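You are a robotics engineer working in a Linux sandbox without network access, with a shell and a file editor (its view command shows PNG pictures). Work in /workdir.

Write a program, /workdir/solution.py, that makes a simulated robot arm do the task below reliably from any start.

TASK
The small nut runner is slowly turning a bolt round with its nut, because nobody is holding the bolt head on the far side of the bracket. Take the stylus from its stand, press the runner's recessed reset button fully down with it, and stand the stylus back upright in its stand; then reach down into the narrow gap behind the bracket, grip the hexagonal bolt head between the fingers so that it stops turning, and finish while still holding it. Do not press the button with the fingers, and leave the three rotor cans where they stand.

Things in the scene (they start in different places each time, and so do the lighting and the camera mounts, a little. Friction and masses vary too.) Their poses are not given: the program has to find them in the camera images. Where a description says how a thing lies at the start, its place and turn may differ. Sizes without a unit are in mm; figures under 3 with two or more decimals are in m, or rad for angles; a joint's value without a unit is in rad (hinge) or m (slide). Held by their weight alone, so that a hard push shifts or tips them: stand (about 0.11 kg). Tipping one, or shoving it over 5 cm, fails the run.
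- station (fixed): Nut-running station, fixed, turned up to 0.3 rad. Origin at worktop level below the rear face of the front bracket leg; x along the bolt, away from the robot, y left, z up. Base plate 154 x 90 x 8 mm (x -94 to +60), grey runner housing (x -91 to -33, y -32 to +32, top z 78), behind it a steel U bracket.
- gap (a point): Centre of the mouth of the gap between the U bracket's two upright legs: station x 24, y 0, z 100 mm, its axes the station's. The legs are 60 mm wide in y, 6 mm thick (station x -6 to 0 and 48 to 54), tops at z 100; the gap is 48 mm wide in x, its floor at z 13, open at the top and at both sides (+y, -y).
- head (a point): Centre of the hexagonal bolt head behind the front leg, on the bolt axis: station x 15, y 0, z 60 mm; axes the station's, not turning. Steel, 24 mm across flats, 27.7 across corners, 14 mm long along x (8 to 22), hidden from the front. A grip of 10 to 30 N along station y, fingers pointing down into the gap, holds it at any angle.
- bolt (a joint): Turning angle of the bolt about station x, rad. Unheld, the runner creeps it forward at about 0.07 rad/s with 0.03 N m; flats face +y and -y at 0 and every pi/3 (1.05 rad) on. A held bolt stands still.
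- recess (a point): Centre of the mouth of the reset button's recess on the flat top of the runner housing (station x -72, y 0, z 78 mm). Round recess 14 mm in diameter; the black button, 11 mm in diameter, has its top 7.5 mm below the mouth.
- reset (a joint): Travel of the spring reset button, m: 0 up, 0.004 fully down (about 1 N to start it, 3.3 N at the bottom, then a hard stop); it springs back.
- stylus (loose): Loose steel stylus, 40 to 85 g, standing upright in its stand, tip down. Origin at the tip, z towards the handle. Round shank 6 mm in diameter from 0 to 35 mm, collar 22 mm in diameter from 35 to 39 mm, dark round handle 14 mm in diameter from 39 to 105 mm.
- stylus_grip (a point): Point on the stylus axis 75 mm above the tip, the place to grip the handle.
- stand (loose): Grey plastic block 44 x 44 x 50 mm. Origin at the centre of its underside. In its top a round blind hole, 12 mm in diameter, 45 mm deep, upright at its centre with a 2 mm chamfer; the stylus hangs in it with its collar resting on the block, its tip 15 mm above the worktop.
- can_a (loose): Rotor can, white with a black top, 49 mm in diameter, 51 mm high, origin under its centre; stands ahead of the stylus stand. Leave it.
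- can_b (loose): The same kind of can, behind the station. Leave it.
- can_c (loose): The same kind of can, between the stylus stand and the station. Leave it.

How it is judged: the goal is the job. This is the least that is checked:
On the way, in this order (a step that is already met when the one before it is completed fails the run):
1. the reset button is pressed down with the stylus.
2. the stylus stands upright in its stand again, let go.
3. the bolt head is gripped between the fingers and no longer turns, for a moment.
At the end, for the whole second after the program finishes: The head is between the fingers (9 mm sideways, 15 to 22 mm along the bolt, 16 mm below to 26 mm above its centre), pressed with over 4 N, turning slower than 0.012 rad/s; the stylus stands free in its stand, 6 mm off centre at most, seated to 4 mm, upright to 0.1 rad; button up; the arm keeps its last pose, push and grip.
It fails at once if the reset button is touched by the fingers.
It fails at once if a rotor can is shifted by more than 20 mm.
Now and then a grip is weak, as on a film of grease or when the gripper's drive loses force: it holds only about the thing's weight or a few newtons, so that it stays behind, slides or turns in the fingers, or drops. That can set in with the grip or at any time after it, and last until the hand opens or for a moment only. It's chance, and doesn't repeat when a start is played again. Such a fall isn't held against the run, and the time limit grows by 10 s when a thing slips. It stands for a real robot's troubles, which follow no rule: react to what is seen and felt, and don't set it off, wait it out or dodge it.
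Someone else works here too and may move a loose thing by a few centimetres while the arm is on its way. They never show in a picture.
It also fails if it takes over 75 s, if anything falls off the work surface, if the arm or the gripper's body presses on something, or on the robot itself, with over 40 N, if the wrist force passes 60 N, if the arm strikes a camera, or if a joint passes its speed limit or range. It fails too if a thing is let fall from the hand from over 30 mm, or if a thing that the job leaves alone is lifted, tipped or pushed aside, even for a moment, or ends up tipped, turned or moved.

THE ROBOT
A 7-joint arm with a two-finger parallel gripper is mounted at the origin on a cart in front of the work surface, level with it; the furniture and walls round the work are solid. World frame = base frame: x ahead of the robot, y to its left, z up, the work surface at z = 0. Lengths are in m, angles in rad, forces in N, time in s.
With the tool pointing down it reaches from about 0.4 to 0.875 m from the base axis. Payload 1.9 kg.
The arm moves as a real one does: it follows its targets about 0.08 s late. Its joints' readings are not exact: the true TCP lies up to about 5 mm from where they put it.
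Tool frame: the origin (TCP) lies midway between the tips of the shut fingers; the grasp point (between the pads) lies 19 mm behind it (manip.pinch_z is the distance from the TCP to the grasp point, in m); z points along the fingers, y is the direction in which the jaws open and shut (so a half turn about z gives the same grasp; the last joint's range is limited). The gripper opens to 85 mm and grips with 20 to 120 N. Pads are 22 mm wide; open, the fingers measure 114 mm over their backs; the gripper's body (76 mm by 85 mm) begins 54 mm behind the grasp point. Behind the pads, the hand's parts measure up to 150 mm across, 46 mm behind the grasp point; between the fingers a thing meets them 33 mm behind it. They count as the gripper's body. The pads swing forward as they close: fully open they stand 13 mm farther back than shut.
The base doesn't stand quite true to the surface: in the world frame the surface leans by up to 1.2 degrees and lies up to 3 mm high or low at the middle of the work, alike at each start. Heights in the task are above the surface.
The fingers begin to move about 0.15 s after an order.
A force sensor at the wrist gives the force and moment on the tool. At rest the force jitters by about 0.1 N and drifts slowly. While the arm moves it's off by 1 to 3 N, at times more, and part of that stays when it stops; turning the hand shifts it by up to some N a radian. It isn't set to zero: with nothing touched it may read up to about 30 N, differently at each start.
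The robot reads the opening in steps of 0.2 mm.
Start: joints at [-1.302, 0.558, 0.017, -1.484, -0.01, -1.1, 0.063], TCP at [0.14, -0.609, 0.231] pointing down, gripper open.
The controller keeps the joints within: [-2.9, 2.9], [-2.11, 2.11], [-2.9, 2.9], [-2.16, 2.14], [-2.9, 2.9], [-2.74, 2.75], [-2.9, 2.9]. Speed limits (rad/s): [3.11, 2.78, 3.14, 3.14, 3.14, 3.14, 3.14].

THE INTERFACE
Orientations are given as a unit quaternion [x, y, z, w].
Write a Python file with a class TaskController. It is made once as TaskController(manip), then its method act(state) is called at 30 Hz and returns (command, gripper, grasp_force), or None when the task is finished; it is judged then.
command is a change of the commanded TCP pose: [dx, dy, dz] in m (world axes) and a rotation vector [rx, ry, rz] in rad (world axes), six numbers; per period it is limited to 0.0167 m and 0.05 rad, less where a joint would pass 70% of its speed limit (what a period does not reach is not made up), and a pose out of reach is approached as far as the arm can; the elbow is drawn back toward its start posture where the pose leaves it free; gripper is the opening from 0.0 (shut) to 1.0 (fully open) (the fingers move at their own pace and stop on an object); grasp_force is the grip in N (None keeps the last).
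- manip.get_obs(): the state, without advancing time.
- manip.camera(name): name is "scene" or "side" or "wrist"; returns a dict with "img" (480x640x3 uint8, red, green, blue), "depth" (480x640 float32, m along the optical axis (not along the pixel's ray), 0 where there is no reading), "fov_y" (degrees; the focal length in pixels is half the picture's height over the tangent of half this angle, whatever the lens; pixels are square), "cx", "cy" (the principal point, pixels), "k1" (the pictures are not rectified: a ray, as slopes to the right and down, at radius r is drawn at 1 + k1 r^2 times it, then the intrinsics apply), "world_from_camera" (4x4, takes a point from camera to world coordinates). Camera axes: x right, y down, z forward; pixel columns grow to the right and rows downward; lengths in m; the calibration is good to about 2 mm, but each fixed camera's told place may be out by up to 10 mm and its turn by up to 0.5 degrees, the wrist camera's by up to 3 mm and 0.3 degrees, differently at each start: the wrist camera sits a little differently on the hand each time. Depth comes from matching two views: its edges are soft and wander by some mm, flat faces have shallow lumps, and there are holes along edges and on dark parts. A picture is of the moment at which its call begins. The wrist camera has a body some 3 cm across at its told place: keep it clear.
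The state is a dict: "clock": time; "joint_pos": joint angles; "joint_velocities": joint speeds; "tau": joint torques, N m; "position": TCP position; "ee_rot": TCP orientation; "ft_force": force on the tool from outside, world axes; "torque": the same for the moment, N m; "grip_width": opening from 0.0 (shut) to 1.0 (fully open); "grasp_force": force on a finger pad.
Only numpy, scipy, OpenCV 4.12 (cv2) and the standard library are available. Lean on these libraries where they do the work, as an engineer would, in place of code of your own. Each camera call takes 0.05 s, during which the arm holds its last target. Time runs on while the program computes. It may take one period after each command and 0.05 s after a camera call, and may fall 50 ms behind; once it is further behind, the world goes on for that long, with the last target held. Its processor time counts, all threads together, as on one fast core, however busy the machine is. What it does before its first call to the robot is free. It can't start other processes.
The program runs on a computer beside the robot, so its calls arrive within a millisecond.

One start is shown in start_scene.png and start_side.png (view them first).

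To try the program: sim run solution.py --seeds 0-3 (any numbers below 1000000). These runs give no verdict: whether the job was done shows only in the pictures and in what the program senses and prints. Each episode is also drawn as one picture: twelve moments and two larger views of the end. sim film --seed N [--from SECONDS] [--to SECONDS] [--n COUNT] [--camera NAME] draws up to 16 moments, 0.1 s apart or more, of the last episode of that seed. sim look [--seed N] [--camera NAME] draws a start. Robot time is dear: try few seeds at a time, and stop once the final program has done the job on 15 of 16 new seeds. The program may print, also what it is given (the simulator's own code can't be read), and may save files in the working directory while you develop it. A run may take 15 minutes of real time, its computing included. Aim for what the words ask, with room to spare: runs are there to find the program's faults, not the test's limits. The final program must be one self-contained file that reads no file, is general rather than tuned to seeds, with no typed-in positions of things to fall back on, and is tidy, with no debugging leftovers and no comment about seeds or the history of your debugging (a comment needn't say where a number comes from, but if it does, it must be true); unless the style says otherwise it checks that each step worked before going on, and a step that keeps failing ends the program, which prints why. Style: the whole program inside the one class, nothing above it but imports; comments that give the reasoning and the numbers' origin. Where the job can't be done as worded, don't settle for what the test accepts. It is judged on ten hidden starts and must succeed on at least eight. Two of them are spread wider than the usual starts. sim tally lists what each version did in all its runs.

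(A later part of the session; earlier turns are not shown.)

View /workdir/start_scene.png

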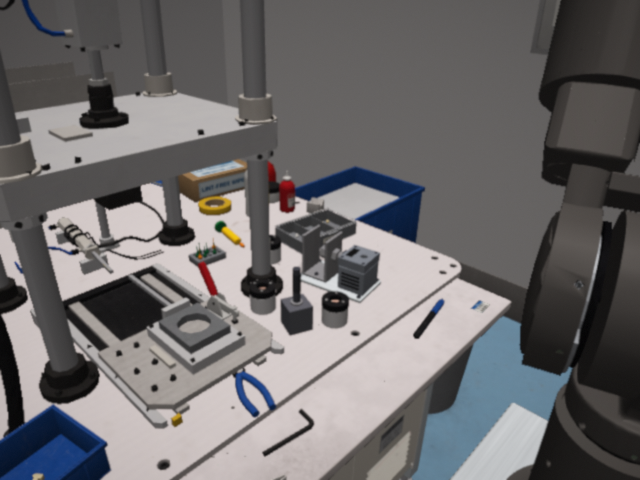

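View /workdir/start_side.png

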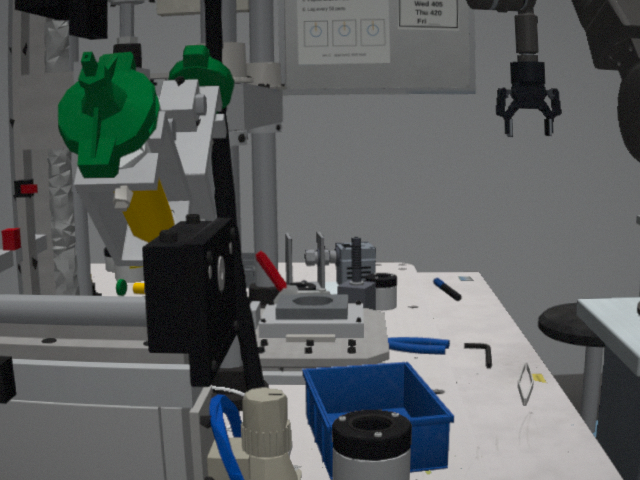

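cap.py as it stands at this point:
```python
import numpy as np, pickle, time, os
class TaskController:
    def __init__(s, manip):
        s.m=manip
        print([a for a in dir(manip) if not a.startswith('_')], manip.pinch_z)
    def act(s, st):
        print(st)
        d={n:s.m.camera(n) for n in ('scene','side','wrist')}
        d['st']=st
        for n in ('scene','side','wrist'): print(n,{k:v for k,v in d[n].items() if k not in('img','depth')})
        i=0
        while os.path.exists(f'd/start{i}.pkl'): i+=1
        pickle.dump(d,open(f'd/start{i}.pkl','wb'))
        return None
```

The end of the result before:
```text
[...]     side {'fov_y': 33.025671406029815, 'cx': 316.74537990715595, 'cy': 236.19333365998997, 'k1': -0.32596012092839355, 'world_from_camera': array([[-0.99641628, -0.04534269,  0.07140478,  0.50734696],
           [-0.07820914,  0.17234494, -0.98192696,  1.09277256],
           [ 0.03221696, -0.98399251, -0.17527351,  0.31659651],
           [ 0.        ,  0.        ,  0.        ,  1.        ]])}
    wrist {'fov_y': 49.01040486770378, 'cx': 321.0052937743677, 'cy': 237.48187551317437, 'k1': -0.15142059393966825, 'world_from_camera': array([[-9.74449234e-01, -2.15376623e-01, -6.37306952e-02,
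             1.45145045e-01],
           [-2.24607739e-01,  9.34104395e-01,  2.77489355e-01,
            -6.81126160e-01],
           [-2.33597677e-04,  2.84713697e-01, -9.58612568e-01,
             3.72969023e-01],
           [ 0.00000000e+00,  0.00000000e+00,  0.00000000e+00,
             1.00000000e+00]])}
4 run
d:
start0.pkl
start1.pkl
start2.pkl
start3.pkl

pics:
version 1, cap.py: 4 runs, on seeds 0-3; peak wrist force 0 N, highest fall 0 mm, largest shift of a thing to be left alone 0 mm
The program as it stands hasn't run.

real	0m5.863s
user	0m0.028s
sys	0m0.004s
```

```bash
cd /workdir; cat > lib.py <<'E'
import numpy as np, cv2, pickle
def rays(c):
    f=240/np.tan(np.radians(c['fov_y'])/2)
    u,v=np.meshgrid(np.arange(640.),np.arange(480.))
    xd=(u-c['cx'])/f; yd=(v-c['cy'])/f
    x,y=xd.copy(),yd.copy()
    for _ in range(10):
        s=1+c['k1']*(x*x+y*y); x=xd/s; y=yd/s
    return np.dstack([x,y,np.ones_like(x)])
def cloud(c):
    T=c['world_from_camera']
    return (rays(c)*c['depth'][...,None])@T[:3,:3].T+T[:3,3]
def top(c,x0,x1,y0,y1,res,zmax=.15,dot=1,zcut=9):
    P=cloud(c); m=(c['depth']>0)&(P[...,2]<zcut); p=P[m]; col=c['img'][m][:,::-1]
    o=np.argsort(p[:,2]); p=p[o]; col=col[o]
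    H=int((x1-x0)/res); W=int((y1-y0)/res)
    r=((x1-p[:,0])/res).astype(int); q=((y1-p[:,1])/res).astype(int)
    k=(r>=0)&(r<H-dot)&(q>=0)&(q<W-dot)
    A=np.zeros((H,W,3),np.uint8); Z=np.zeros((H,W),np.float32)-1
    for a in range(dot):
      for b in range(dot):
        A[r[k]+a,q[k]+b]=col[k]; Z[r[k]+a,q[k]+b]=p[k,2]
    B=cv2.applyColorMap(np.clip((Z+.01)/zmax*255,0,255).astype(np.uint8),cv2.COLORMAP_TURBO); B[Z==-1]=0
    for I in (A,B):
        for x in np.arange(np.ceil(x0*10)/10,x1,.1):
            cv2.putText(I,'%.1f'%x,(0,int((x1-x)/res)),0,.4,(0,255,0)); cv2.line(I,(0,int((x1-x)/res)),(W,int((x1-x)/res)),(0,110,0))
        for y in np.arange(np.ceil(y0*10)/10,y1,.1):
            cv2.putText(I,'%.1f'%y,(int((y1-y)/res),H-3),0,.4,(0,255,0)); cv2.line(I,(int((y1-y)/res),0),(int((y1-y)/res),H),(0,110,0))
    return np.hstack([A,B])
E
python3 -c "
from lib import *
D=[pickle.load(open(f'd/start{i}.pkl','rb')) for i in range(4)]
cv2.imwrite('a.png',np.vstack([top(d['scene'],.3,1.0,-.7,.3,.0015,.5,2) for d in D[:2]]))
cv2.imwrite('b.png',np.vstack([np.hstack([cv2.resize(d['scene']['img'][160:380,180:460,::-1],None,fx=2.5,fy=2.5) for d in D[i:i+2]]) for i in (0,2)]))
cv2.imwrite('c.png',D[0]['wrist']['img'][...,::-1])
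"
```

View /workdir/a.png

View /workdir/b.png

View /workdir/c.png

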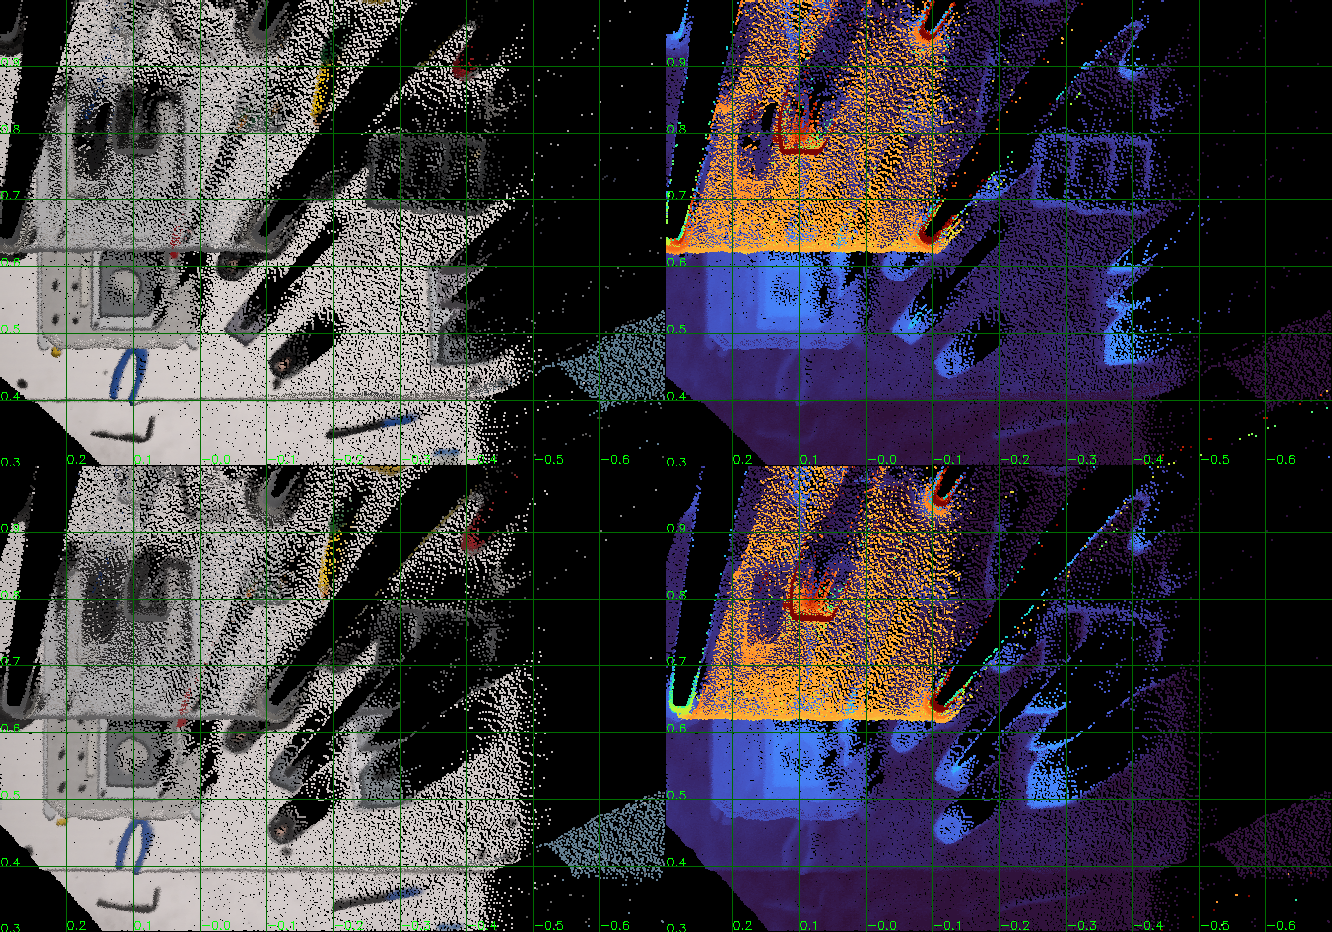

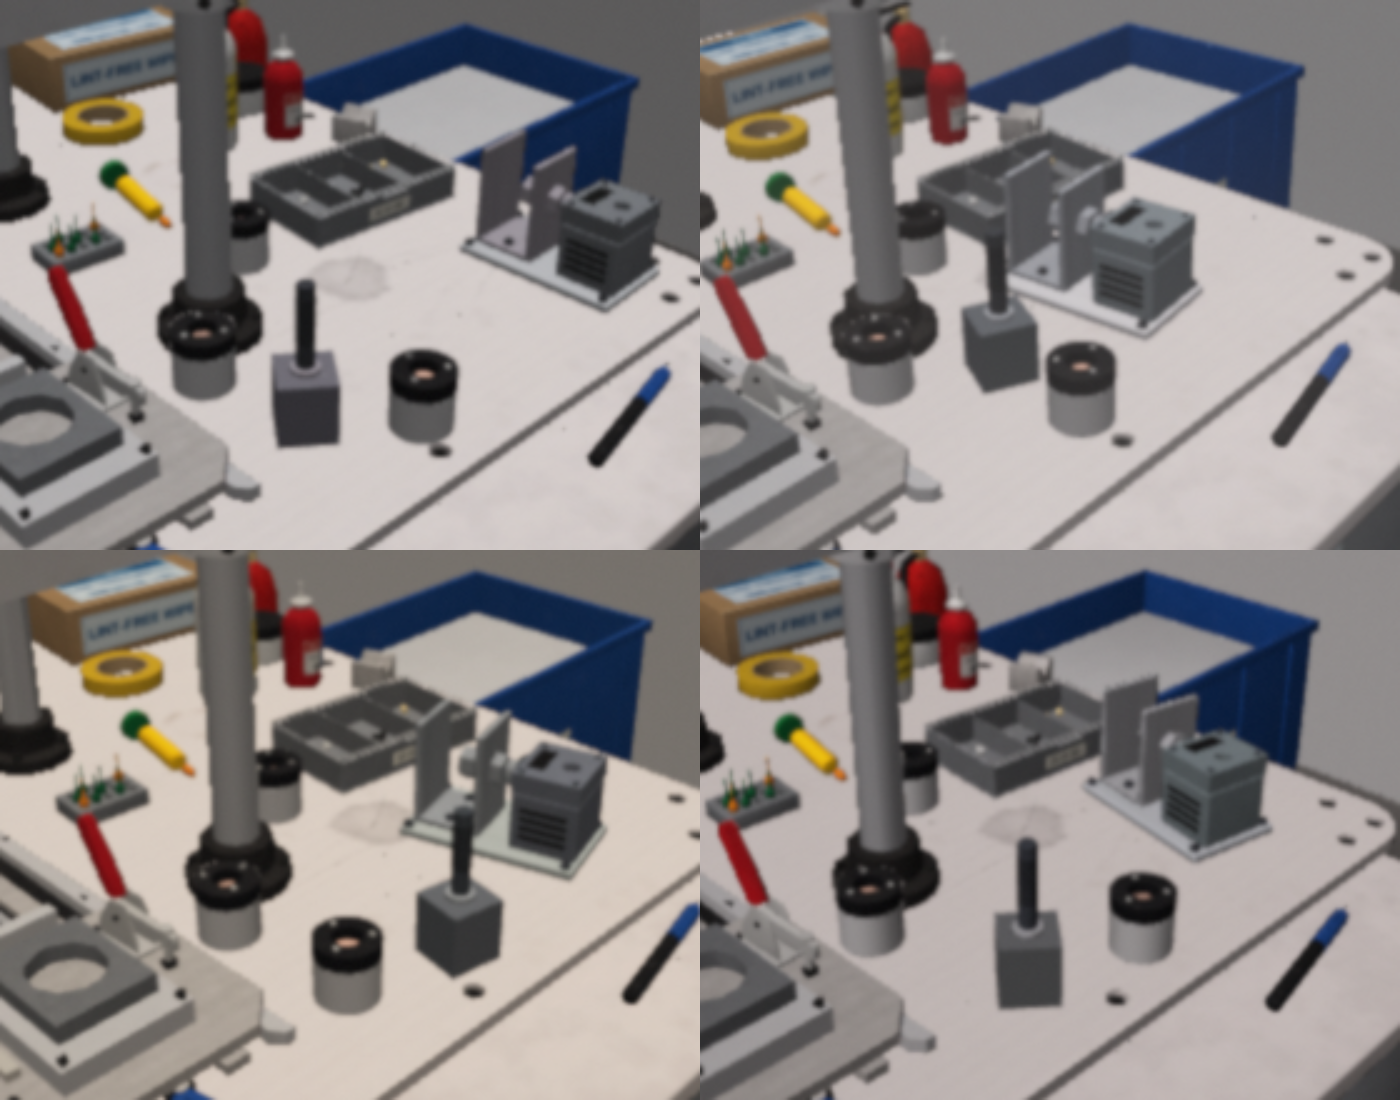

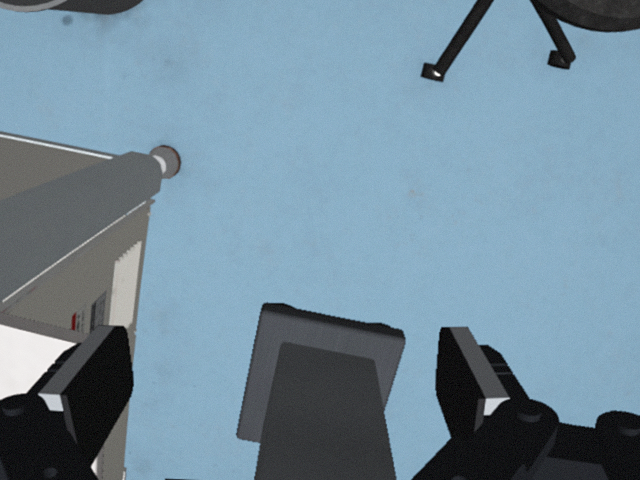

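```bash
cd /workdir; cat > cap2.py <<'E'
import numpy as np, pickle, time, os
from scipy.spatial.transform import Rotation as R
class TaskController:
    def __init__(s, manip):
        s.m=manip; s.g=s.run(); s.open=1.; s.log=[]; s.shots=[]
    def act(s, st):
        s.st=st; s.log.append(st)
        try: c=next(s.g)
        except StopIteration: return None
        return c,s.open,40
    def move(s,p,yaw,v=.3):
        p0=s.st['position']; r0=R.from_quat(s.st['ee_rot'])
        r1=R.from_euler('z',yaw)*R.from_euler('x',np.pi)
        d=np.r_[np.array(p)-p0,(r1*r0.inv()).as_rotvec()]
        n=int(30*max(np.linalg.norm(d[:3])/v*1.5,np.linalg.norm(d[3:])/1.2*1.5,.4))
        t=np.linspace(0,1,n+1); u=np.diff(t*t*(3-2*t))
        for k in u: yield d*k
        for _ in range(12): yield np.zeros(6)
        print(s.st['clock'],s.st['position']-p,s.st['joint_pos'].round(2),s.st['ft_force'].round(1))
    def shot(s):
        d={n:s.m.camera(n) for n in ('wrist','side','scene')}; d['st']=s.st; s.shots.append(d)
    def run(s):
        yield from s.move([.48,-.2,.30],-np.pi/2); s.shot()
        yield from s.move([.52,-.25,.16],-np.pi/2); s.shot()
        yield from s.move([.505,-.06,.16],-np.pi/2); s.shot()
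        s.open=.45
        for _ in range(25): yield np.zeros(6)
        s.shot()
        s.open=0
        for _ in range(25): yield np.zeros(6)
        s.shot()
        yield from s.move([.50,-.37,.16],0); s.shot()
        yield from s.move([.57,-.37,.16],0); s.shot()
        pickle.dump((s.shots,s.log),open('d/e0.pkl','wb'))
E
sim run cap2.py --seeds 0; ls pics; python3 -c "
from lib import *
S,L=pickle.load(open('d/e0.pkl','rb'))
def v(c):
    d=c['depth']; z=cloud(c)[...,2]; B=cv2.applyColorMap(np.clip((z+.01)/.2*255,0,255).astype(np.uint8),cv2.COLORMAP_TURBO); B[d==0]=0
    return np.hstack([c['img'][...,::-1],B])
cv2.imwrite('a.png',np.vstack([v(s['wrist']) for s in S[:3]]))
cv2.imwrite('b.png',np.vstack([v(s['wrist']) for s in S[4:]]))
"
```

View /workdir/a.png

View /workdir/b.png

```text
seed 0: ran (12.77 s, 0.05 s of it while the program computed)
  peaks (forces smoothed over 0.04 s; joint_speed as a share of its limit): {'wrist_N': 1.52, 'joint_speed': 0.46}
  printed:
    3.0667 [0.00030869 0.00014226 0.00090938] [-0.36  0.31  0.04 -1.69 -0.02 -1.14  1.26] [  5.9   8.  -13.9]
    4.3833 [ 0.00122669 -0.00099831  0.00032379] [-0.4   0.56  0.01 -1.7  -0.01 -0.88  1.19] [  5.5   8.1 -14.1]
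    5.8667 [-0.00239163 -0.00052778  0.00073332] [-0.03  0.46 -0.03 -1.89  0.02 -0.8   1.5 ] [  6.1   7.6 -13.8]
    10.3167 [-0.00108182 -0.00194168  0.00039925] [-0.73  0.59  0.22 -1.63 -0.15 -0.94 -0.45] [ -4.4   3.5 -13.8]
    11.2667 [ 0.00074137  0.00170551 -0.0021302 ] [-0.64  0.69  0.2  -1.43 -0.15 -1.03 -0.41] [ -4.7   3.6 -13.5]
seed 0 drawn, picture: /workdir/pics/film_5_0.png
1 run
film_5_0.png
```

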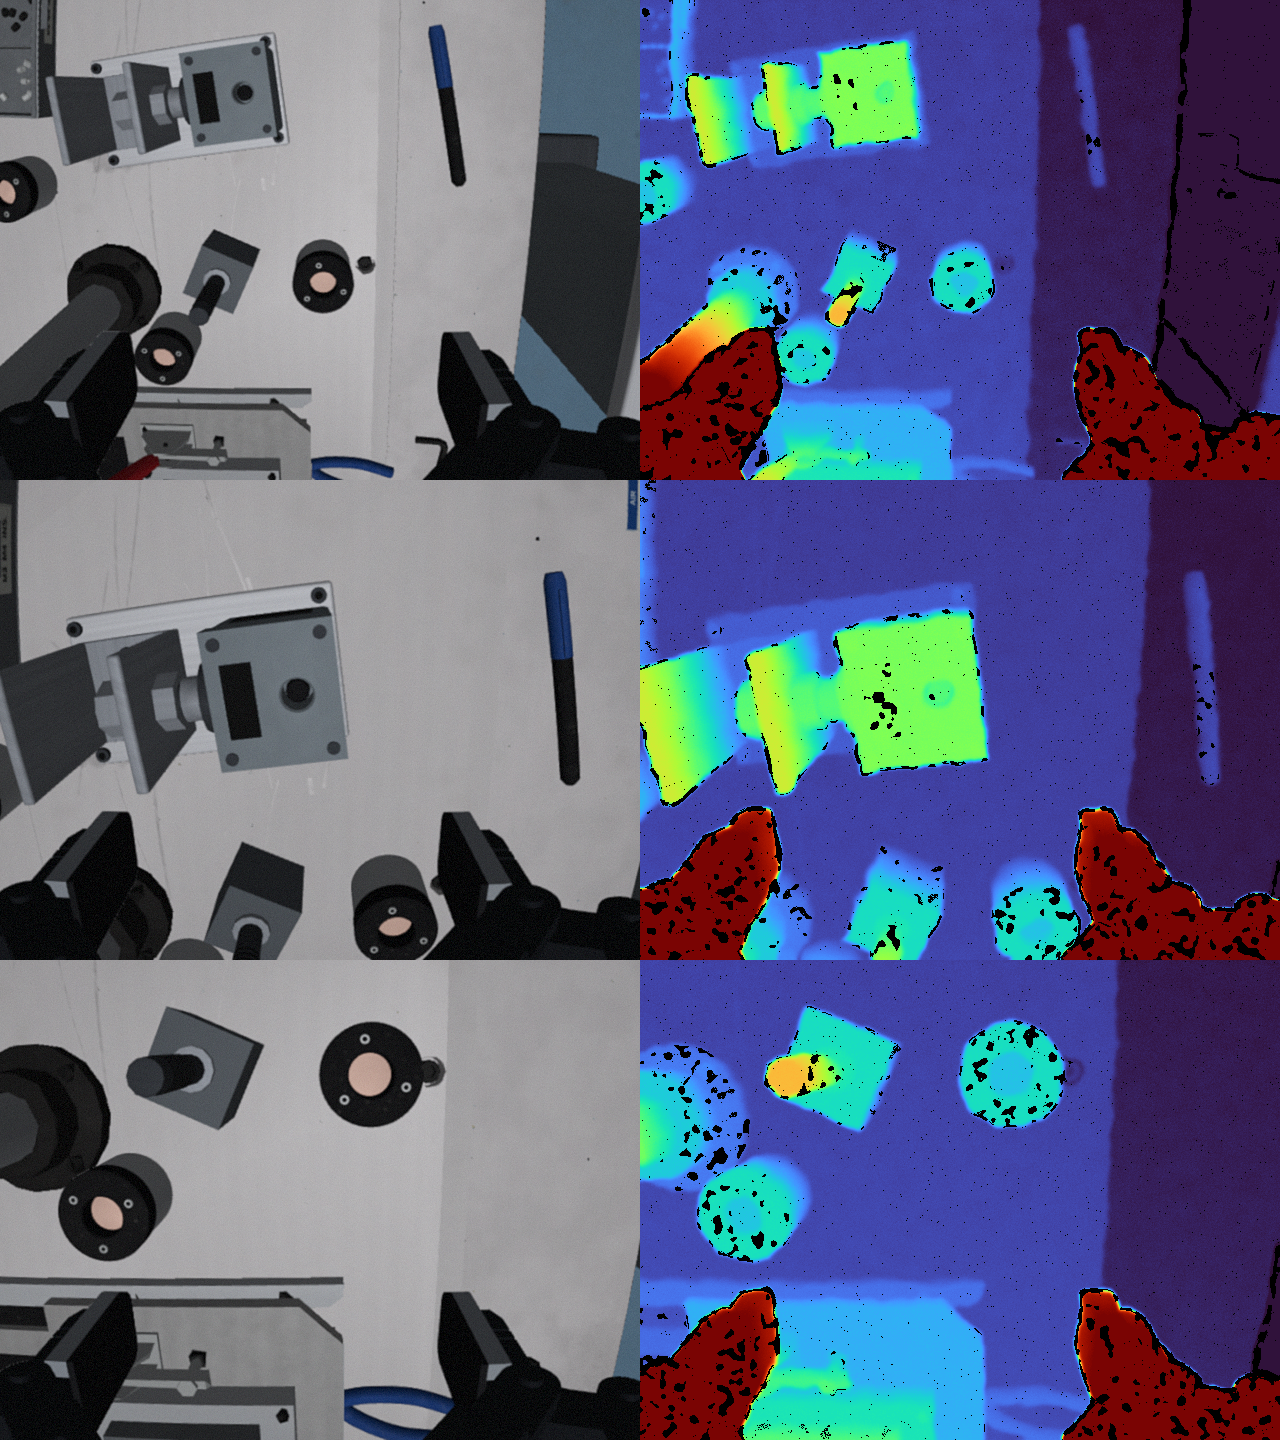

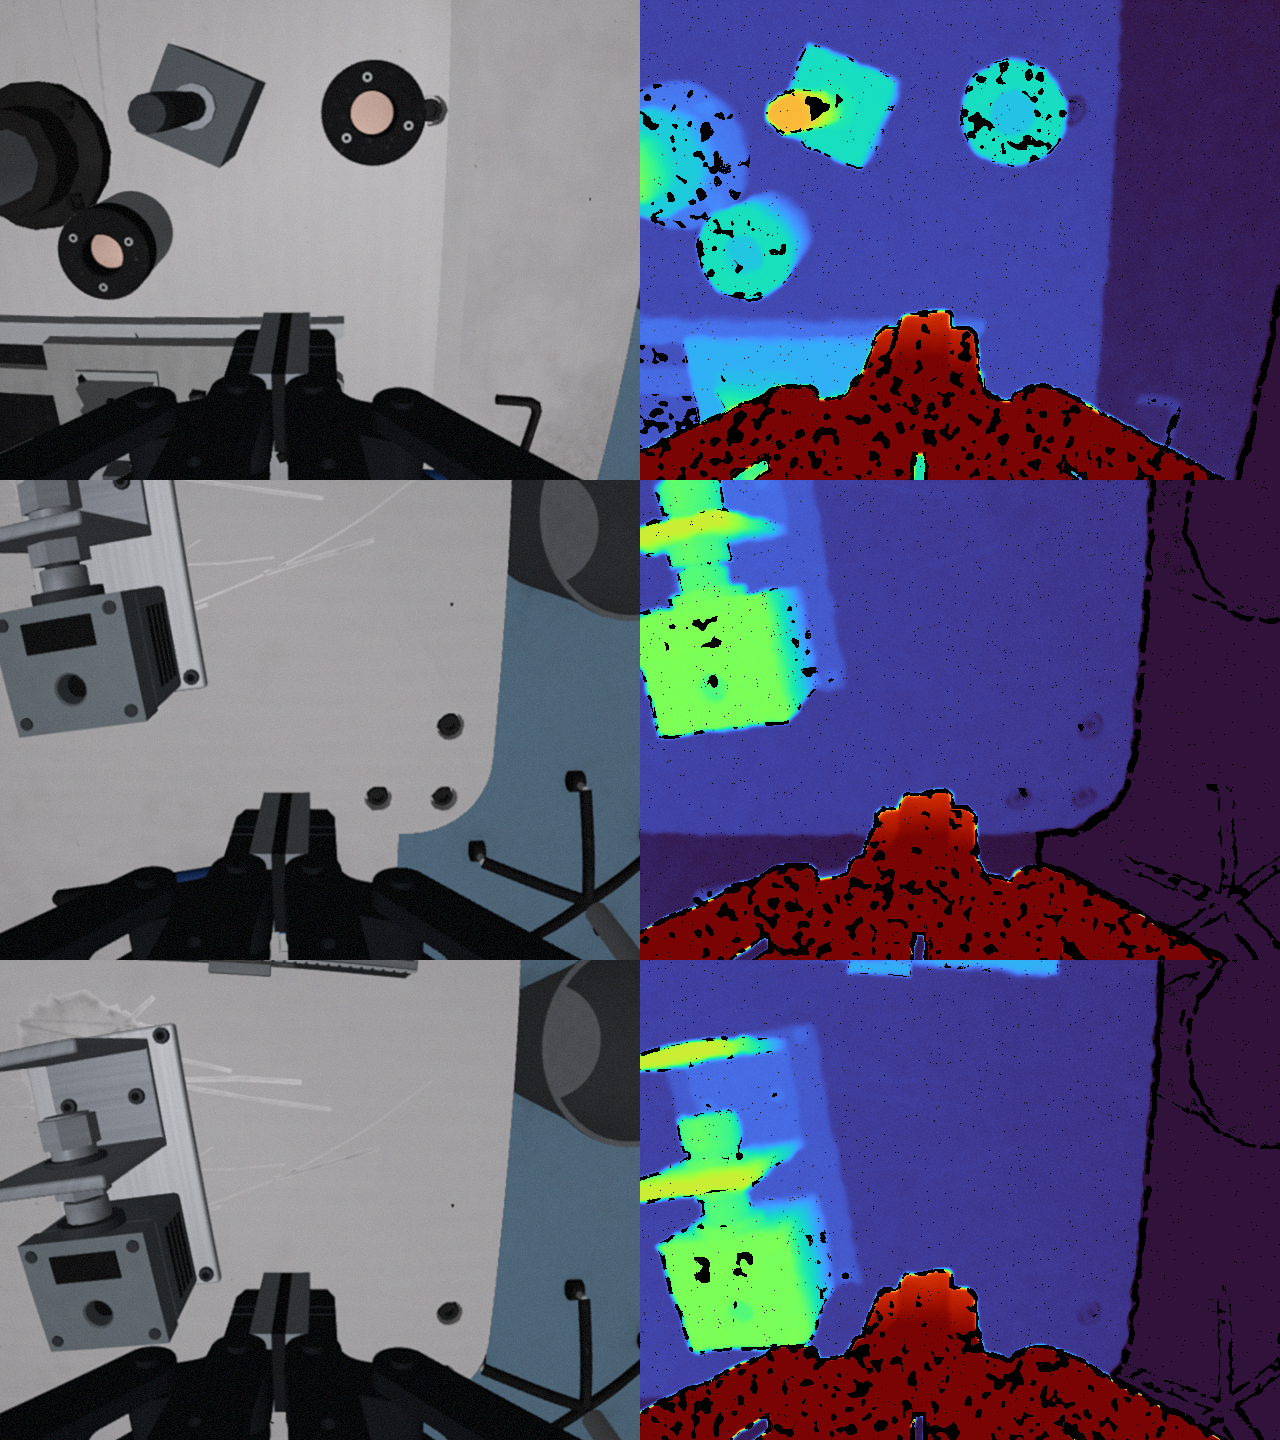

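View /workdir/pics/film_5_0.png

```bash
cd /workdir; python3 -c "
from lib import *
from scipy.spatial.transform import Rotation as R
np.set_printoptions(precision=4,suppress=True,linewidth=150)
S,L=pickle.load(open('d/e0.pkl','rb'))
def plane(c):
    P=cloud(c)[c['depth']>0][::5]; P=P[(P[:,0]>.41)&(P[:,0]<.9)&(abs(P[:,2])<.025)&(P[:,1]>-.5)&(P[:,1]<.3)]
    k=np.ones(len(P),bool)
    for t in (.01,.005,.003,.002,.002):
        A=np.c_[P[:,0]-.55,P[:,1]+.2,np.ones(len(P))]; w=np.linalg.lstsq(A[k],P[k,2],rcond=None)[0]; r=P[:,2]-A@w; k=abs(r-np.median(r))<t
    return w,r[k].std(),k.mean()
for s in S:
    print(plane(s['wrist']),plane(s['scene']))
    st=s['st']; T=np.eye(4); T[:3,:3]=R.from_quat(st['ee_rot']).as_matrix(); T[:3,3]=st['position']
    X=np.linalg.inv(T)@s['wrist']['world_from_camera']
print(X)
for i in range(4): print(plane(pickle.load(open(f'd/start{i}.pkl','rb'))['scene']))
c=dict(S[4]['wrist']); c['world_from_camera']=X; P=cloud(c)
for r in range(310,380,5): print(r,P[r,[268,275,285,295,302]].ravel()*1000)
c=dict(S[2]['wrist']); c['world_from_camera']=X; P=cloud(c)
for r in range(330,400,5): print(r,P[r,[100,115,125,445,455,470]].ravel()*1000)
cv2.imwrite('a.png',np.hstack([S[2]['scene']['img'][...,::-1],S[2]['side']['img'][...,::-1]]))
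cv2.imwrite('b.png',np.vstack([cv2.resize(np.clip(S[i]['wrist']['img'][290:440,40:540,::-1]*2.,0,255).astype(np.uint8),None,fx=2.6,fy=2.6) for i in (2,3,4)]))
for l in L[140:260:2]: print(round(l['clock'],2),l['position'],l['ft_force'].round(2),round(l['grip_width'],3),round(l['grasp_force'],1))
"
```

View /workdir/a.png

View /workdir/b.png

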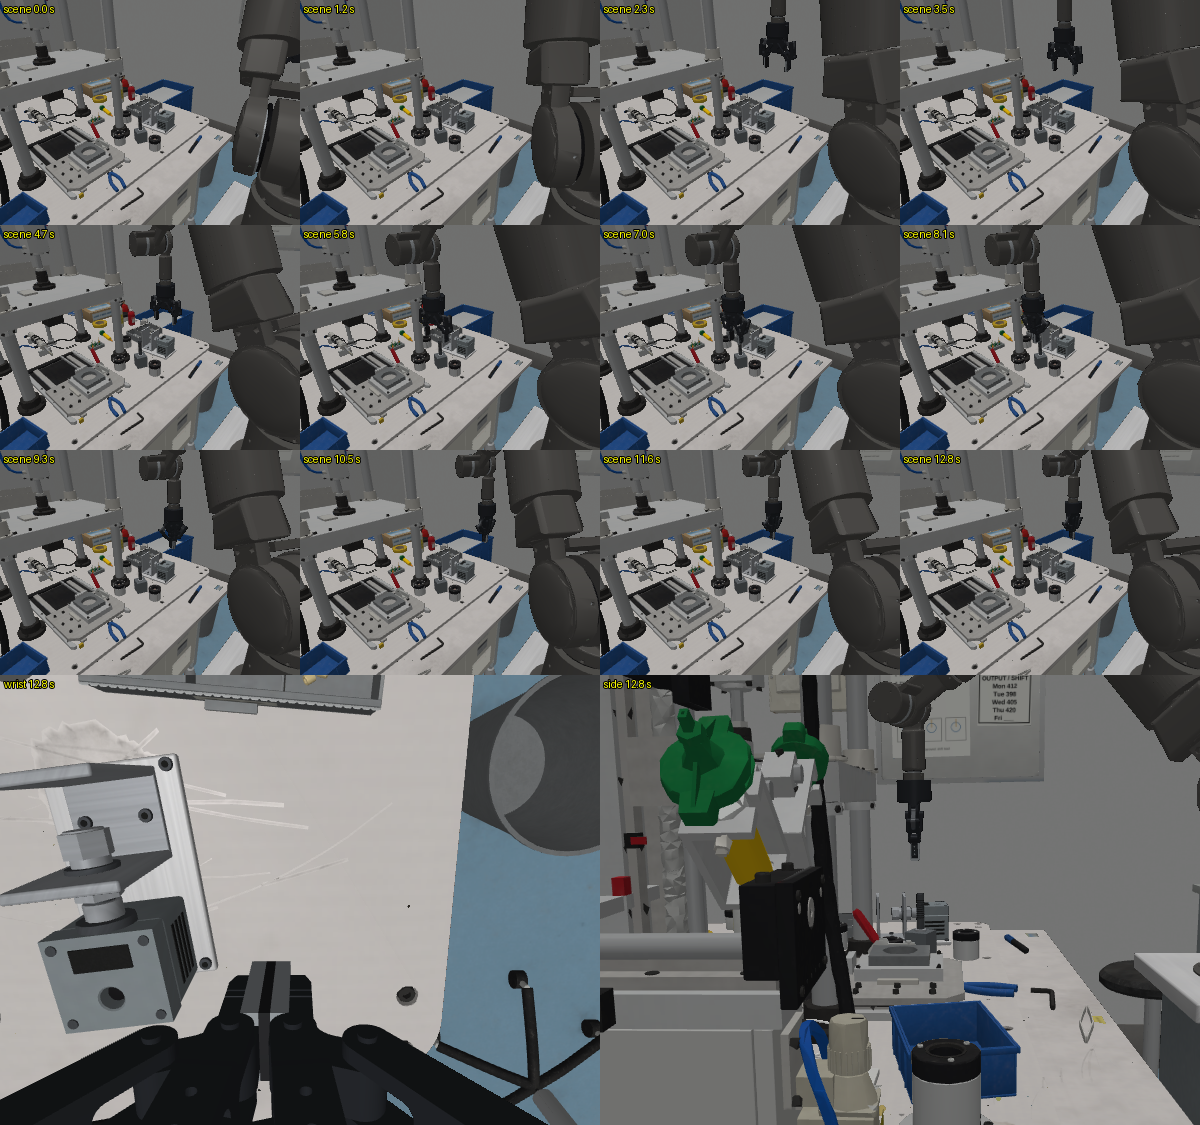

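```text
(array([0.0047, 0.0097, 0.0036]), np.float64(0.0008606653807894357), np.float64(0.7942127808374858)) (array([-0.0047,  0.0141, -0.0005]), np.float64(0.001079547854813768), np.float64(0.41223203026481714))
(array([0.0041, 0.0091, 0.0031]), np.float64(0.0007311554149847172), np.float64(0.8410582983193278)) (array([-0.003 ,  0.0145, -0.0007]), np.float64(0.0010740907630672246), np.float64(0.4109726940984019))
(array([0.0046, 0.0117, 0.0029]), np.float64(0.0007402771672667213), np.float64(0.8293577981651377)) (array([-0.004 ,  0.0145, -0.0009]), np.float64(0.0010787464951315003), np.float64(0.42849693651414417))
(array([0.0048, 0.0117, 0.0029]), np.float64(0.0007356591400139087), np.float64(0.8351674833319945)) (array([-0.0037,  0.0147, -0.0007]), np.float64(0.0010919427942261352), np.float64(0.43689064558629775))
(array([0.0055, 0.0123, 0.0029]), np.float64(0.0007515423565587963), np.float64(0.8515292371391743)) (array([-0.0053,  0.0145, -0.0006]), np.float64(0.0010957331113961501), np.float64(0.4195933456561922))
(array([-0.001 ,  0.0135,  0.0037]), np.float64(0.0007282542448174632), np.float64(0.8795703671007136)) (array([-0.0044,  0.0152, -0.0007]), np.float64(0.0010766867198304894), np.float64(0.40880344042499367))
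(array([-0.0014,  0.0142,  0.0035]), np.float64(0.0007361552498990672), np.float64(0.842014773306164)) (array([-0.0028,  0.0146, -0.0005]), np.float64(0.0010914926311702423), np.float64(0.40944184280470824))
[[ 0.0008 -0.9589 -0.2838  0.0715]
 [ 1.      0.0008  0.      0.0111]
 [ 0.0002 -0.2838  0.9589 -0.1422]
 [ 0.      0.      0.      1.    ]]
(array([0.0053, 0.0042, 0.0036]), np.float64(0.001088380697731285), np.float64(0.44772185264214887))
(array([-0.0017,  0.014 , -0.0004]), np.float64(0.0010903827376287454), np.float64(0.4068095838587642))
(array([ 0.0036,  0.0134, -0.0035]), np.float64(0.001073972349885806), np.float64(0.41144210395114045))
(array([ 0.0051,  0.0175, -0.0094]), np.float64(0.0010674836036749927), np.float64(0.381031416716064))
310 [ -62.579   -21.4274  153.756   -62.3885  -17.0823  153.3847   71.4809   11.0762 -142.2257   71.4809   11.0762 -142.2257  -32.6093    2.0564
   87.7315]
315 [ -13.7911   -9.1584   41.4235   -9.3576   -5.5655   31.9054   71.4809   11.0762 -142.2257    6.2245    3.4955   -1.606     7.7728    5.6738
   -4.9295]
320 [  8.0992  -3.6507  -9.012    7.9912  -1.7217  -8.761    7.6263   1.01    -7.9645   7.9966   3.8554  -8.7197   8.6667   5.8611 -10.1163]
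325 [   8.4703   -3.266   -12.9318    8.9472   -1.272   -13.8865   71.4809   11.0762 -142.2257    8.3885    4.0468  -12.6872    8.066     5.9192
  -12.0123]
330 [   7.7694   -3.136   -14.5438    8.2682   -1.1567  -15.5189   71.4809   11.0762 -142.2257    8.2892    4.1767  -15.5079    8.4269    6.0515
  -15.7713]
335 [  8.2568  -2.7514 -18.4308   8.2134  -0.9278 -18.321    8.7304   1.7657 -19.3039   8.9966   4.3878 -19.8022   8.8059   6.18   -19.4158]
340 [  8.2742  -2.4826 -21.2646   8.0924  -0.7201 -20.8918   8.6179   1.9281 -21.8679   8.5728   4.472  -21.7579   9.4759   6.3258 -23.4747]
345 [  8.3357  -2.2148 -24.0764   8.5595  -0.413  -24.4702   8.4433   2.0753 -24.2227   8.1593   4.554  -23.6672   8.6505   6.3536 -24.5741]
350 [  8.5645  -1.9225 -27.0916   8.6917  -0.1774 -27.2996   8.6966   2.277  -27.2783   8.0444   4.663  -26.0603   8.7645   6.4496 -27.3663]
355 [  8.7526  -1.6493 -29.9241   8.2307  -0.0549 -28.9645   8.7983   2.4504 -29.9507   8.2423   4.7991 -28.9309   8.6015   6.522  -29.5617]
360 [  8.4398  -1.4857 -31.7779   8.8225   0.2451 -32.4233   8.6219   2.5799 -32.0414   8.809    4.9662 -32.3456   9.2418   6.649  -33.0918]
365 [  8.8594  -1.1847 -34.8292   7.8983   0.2769 -33.1555   8.6928   2.7376 -34.4879   8.7159   5.0641 -34.5037   8.1127   6.6478 -33.4555]
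370 [   8.9751   -0.9525  -37.2625   71.4809   11.0762 -142.2257    8.3289    2.8331  -36.1213    7.7525    5.0767  -35.1286    8.333     6.7392
  -36.0914]
375 [  7.5836  -1.0136 -37.1358   7.9852   0.6546 -37.7705   8.0809   2.9401 -37.8971   8.1528   5.2151 -37.9914   8.8412   6.847  -39.1119]
330 [ -69.6781 -122.6037  137.1001   71.4809   11.0762 -142.2257   71.4809   11.0762 -142.2257   71.4809   11.0762 -142.2257   71.4809   11.0762
 -142.2257   71.4809   11.0762 -142.2257]
335 [  71.4809   11.0762 -142.2257    8.3012  -43.4555  -19.8985    6.7017  -42.0401  -16.6522    6.4445   44.5983  -15.2124    8.4187   46.234
  -19.1471    3.1375   53.5082   -8.9833]
340 [  6.9428 -47.6717 -20.3865   8.2676 -42.429  -22.649    6.5292 -41.1525 -19.209    5.5601  44.4034 -16.4142   8.5941  45.4642 -22.2849   8.3168
  49.5397 -21.8908]
345 [  7.5505 -46.0131 -24.2778   7.8237 -41.7831 -24.539    5.2735 -41.154  -19.6682   3.0609  45.0176 -14.5719   8.6776  44.7732 -25.1327   8.0535
  48.9733 -24.1064]
350 [  7.5847 -44.9198 -26.9834   7.0365 -41.442  -25.7464   3.8554 -41.2822 -19.8358   1.005   45.394  -13.6422   7.694   44.6705 -25.93     8.8976
  47.779  -28.2618]
355 [  7.5406 -43.935  -29.4536   5.9651 -41.3418 -26.4202   2.2501 -41.5489 -19.6875   0.4372  45.0459 -15.4317   7.7924  44.0125 -28.6434   8.226
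  47.5015 -29.5571]
360 [  8.2528 -42.3476 -33.1427   5.0264 -41.1418 -27.3162   0.4455 -41.956  -19.2232  -0.5137  44.8907 -16.4982   6.9942  43.8339 -29.6964   8.375
  46.7704 -32.2474]
365 [   8.0075  -41.6117  -35.0782    3.973   -41.0384  -28.0013   71.4809   11.0762 -142.2257   -0.2658   44.1882  -19.5913    4.6781   44.4198
  -28.1324    8.7424   45.9442  -35.216 ]
370 [  7.3978 -41.1996 -36.3501   2.758  -41.0621 -28.4117  -1.9433 -41.8509 -20.4458  -0.8849  43.9037 -21.1265   4.6087  43.884  -30.4113   8.4567
  45.5036 -36.9893]
375 [  6.2241 -41.2547 -36.6771   1.0858 -41.4269 -28.0851  -3.0947 -41.7721 -21.1229  -2.1721  43.9273 -21.5254   2.5431  44.3298 -29.3476   8.5276
  44.8869 -39.2917]
380 [   4.9042  -41.4243  -36.7795   71.4809   11.0762 -142.2257   -3.6693  -41.2948  -22.7127   -3.2439   43.8562  -22.2757    1.0425   44.4934
  -29.2542    8.7771   44.1969  -41.8049]
385 [  71.4809   11.0762 -142.2257   71.4809   11.0762 -142.2257   -5.4192  -41.6397  -22.4295   -4.9546   44.0638  -22.0128    0.6593   44.1307
  -30.9412   71.4809   11.0762 -142.2257]
390 [  71.4809   11.0762 -142.2257   71.4809   11.0762 -142.2257   -6.3248  -41.4049  -23.4696   -6.243    44.0859  -22.4333   -0.8196   44.2835
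  -30.8941   71.4809   11.0762 -142.2257]
395 [   1.8012  -41.2628  -38.4591   -3.544   -41.3414  -30.1936   -8.2608  -41.8626  -22.9499   -7.4965   44.0934  -22.9121   -2.3925   44.4746
  -30.7276   71.4809   11.0762 -142.2257]
4.97 [ 0.5133 -0.1918  0.1599] [  6.77   7.3  -13.07] 1.001 0.0
5.03 [ 0.5118 -0.1717  0.1602] [  6.6    6.95 -15.02] 1.001 0.0
5.1 [ 0.5103 -0.1511  0.1603] [  4.15   8.09 -15.77] 1.001 0.0
5.17 [ 0.5088 -0.1308  0.1605] [  4.91   5.41 -16.22] 1.001 0.0
5.23 [ 0.5073 -0.1115  0.1605] [  6.46   6.44 -14.15] 1.001 0.0
5.3 [ 0.5059 -0.0941  0.1606] [  6.79   7.17 -14.35] 1.001 0.0
5.37 [ 0.5047 -0.0795  0.1606] [  5.39   8.36 -13.7 ] 1.001 0.0
5.43 [ 0.5039 -0.0685  0.1606] [  5.66   8.69 -13.99] 1.001 0.0
5.5 [ 0.5034 -0.0618  0.1605] [  5.13   8.17 -13.68] 1.001 0.0
5.57 [ 0.5034 -0.0598  0.1605] [  5.93   8.   -13.6 ] 1.001 0.0
5.63 [ 0.5032 -0.0602  0.1606] [  5.6    7.97 -13.85] 1.001 0.0
5.7 [ 0.503  -0.0608  0.1606] [  5.91   7.54 -13.67] 1.001 0.0
5.77 [ 0.5028 -0.0609  0.1607] [  6.18   7.54 -13.9 ] 1.001 0.0
5.83 [ 0.5026 -0.0607  0.1607] [  6.11   7.59 -13.97] 1.001 0.0
6.05 [ 0.5024 -0.0599  0.1603] [  6.     7.73 -13.81] 1.001 0.0
6.12 [ 0.5023 -0.0595  0.1598] [  5.85   7.93 -13.89] 1.001 0.0
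6.18 [ 0.502  -0.0594  0.1593] [  6.01   7.88 -13.81] 0.983 0.0
6.25 [ 0.5018 -0.0595  0.159 ] [  5.78   7.62 -13.84] 0.884 0.0
6.32 [ 0.5015 -0.0596  0.1588] [  5.82   7.59 -13.84] 0.775 0.0
6.38 [ 0.5013 -0.0595  0.1586] [  6.02   7.78 -13.92] 0.662 0.0
6.45 [ 0.5012 -0.0594  0.1585] [  5.99   7.9  -13.92] 0.544 0.0
6.52 [ 0.5016 -0.0594  0.1587] [  5.12   7.4  -14.27] 0.454 0.0
6.58 [ 0.5026 -0.0595  0.1591] [  5.73   7.54 -13.85] 0.45 0.0
6.65 [ 0.5031 -0.0595  0.1593] [  6.1    7.76 -13.98] 0.45 0.0
6.72 [ 0.5033 -0.0595  0.1594] [  5.98   7.74 -13.7 ] 0.45 0.0
6.78 [ 0.5035 -0.0595  0.1595] [  5.78   7.88 -13.93] 0.45 0.0
6.85 [ 0.5036 -0.0595  0.1596] [  6.05   7.84 -13.77] 0.45 0.0
7.07 [ 0.5038 -0.0595  0.1596] [  5.75   7.88 -13.82] 0.45 0.0
7.13 [ 0.5039 -0.0594  0.1597] [  5.72   7.97 -13.84] 0.45 0.0
7.2 [ 0.504  -0.0596  0.1598] [  5.78   8.   -13.97] 0.381 0.0
7.27 [ 0.504  -0.0597  0.16  ] [  5.67   8.01 -13.99] 0.265 0.0
7.33 [ 0.5037 -0.0596  0.1598] [  5.99   7.78 -13.97] 0.148 0.0
7.4 [ 0.5035 -0.0595  0.1596] [  5.87   7.92 -13.73] 0.03 0.0
7.47 [ 0.5035 -0.0595  0.1595] [  5.86   7.83 -13.92] 0.0 0.0
7.53 [ 0.5035 -0.0595  0.1595] [  5.96   7.88 -13.92] 0.0 0.0
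7.6 [ 0.5035 -0.0595  0.1595] [  5.93   7.84 -13.91] 0.0 0.0
7.67 [ 0.5035 -0.0595  0.1596] [  5.93   7.87 -14.11] 0.0 0.0
7.73 [ 0.5035 -0.0595  0.1597] [  6.     7.93 -13.84] 0.0 0.0
7.8 [ 0.5035 -0.0595  0.1597] [  6.07   7.93 -13.93] 0.0 0.0
8.02 [ 0.5035 -0.0595  0.1596] [  5.96   7.75 -13.86] 0.0 0.0
8.08 [ 0.5035 -0.0595  0.1597] [  6.06   8.06 -13.8 ] 0.0 0.0
8.15 [ 0.5034 -0.0599  0.1597] [  5.25   8.34 -13.94] 0.0 0.0
8.22 [ 0.5029 -0.0635  0.1597] [  5.05   9.08 -13.4 ] 0.0 0.0
8.28 [ 0.5021 -0.0693  0.1595] [  6.19   8.24 -14.28] 0.0 0.0
8.35 [ 0.5018 -0.0757  0.1592] [  4.01   7.37 -13.03] 0.0 0.0
8.42 [ 0.5023 -0.0844  0.1593] [  4.4    8.28 -13.05] 0.0 0.0
8.48 [ 0.5023 -0.0947  0.1595] [  3.76   8.14 -12.61] 0.0 0.0
8.55 [ 0.5023 -0.1062  0.1598] [  4.7   7.7 -14.2] 0.0 0.0
8.62 [ 0.5022 -0.1189  0.16  ] [  4.07   6.77 -14.9 ] 0.0 0.0
8.68 [ 0.5021 -0.1324  0.16  ] [  3.37   7.44 -14.92] 0.0 0.0
8.75 [ 0.5019 -0.1469  0.16  ] [  4.45   9.12 -12.85] 0.0 0.0
8.82 [ 0.5018 -0.1618  0.16  ] [  2.24   8.98 -15.6 ] 0.0 0.0
8.88 [ 0.5016 -0.1773  0.16  ] [  0.84   8.39 -14.52] 0.0 0.0
8.95 [ 0.5014 -0.1932  0.16  ] [ -2.08   6.61 -14.86] 0.0 0.0
9.02 [ 0.5012 -0.2092  0.1599] [ -0.12   7.74 -12.54] 0.0 0.0
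9.08 [ 0.5011 -0.2253  0.1599] [ -2.23   6.25 -12.51] 0.0 0.0
9.15 [ 0.5009 -0.2412  0.1599] [ -0.03   7.3  -13.04] 0.0 0.0
9.22 [ 0.5008 -0.2568  0.1598] [ -2.36   5.31 -15.36] 0.0 0.0
9.28 [ 0.5006 -0.272   0.1598] [ -1.62   6.21 -14.01] 0.0 0.0
9.35 [ 0.5004 -0.2867  0.1597] [ -1.93   6.24 -13.92] 0.0 0.0
```

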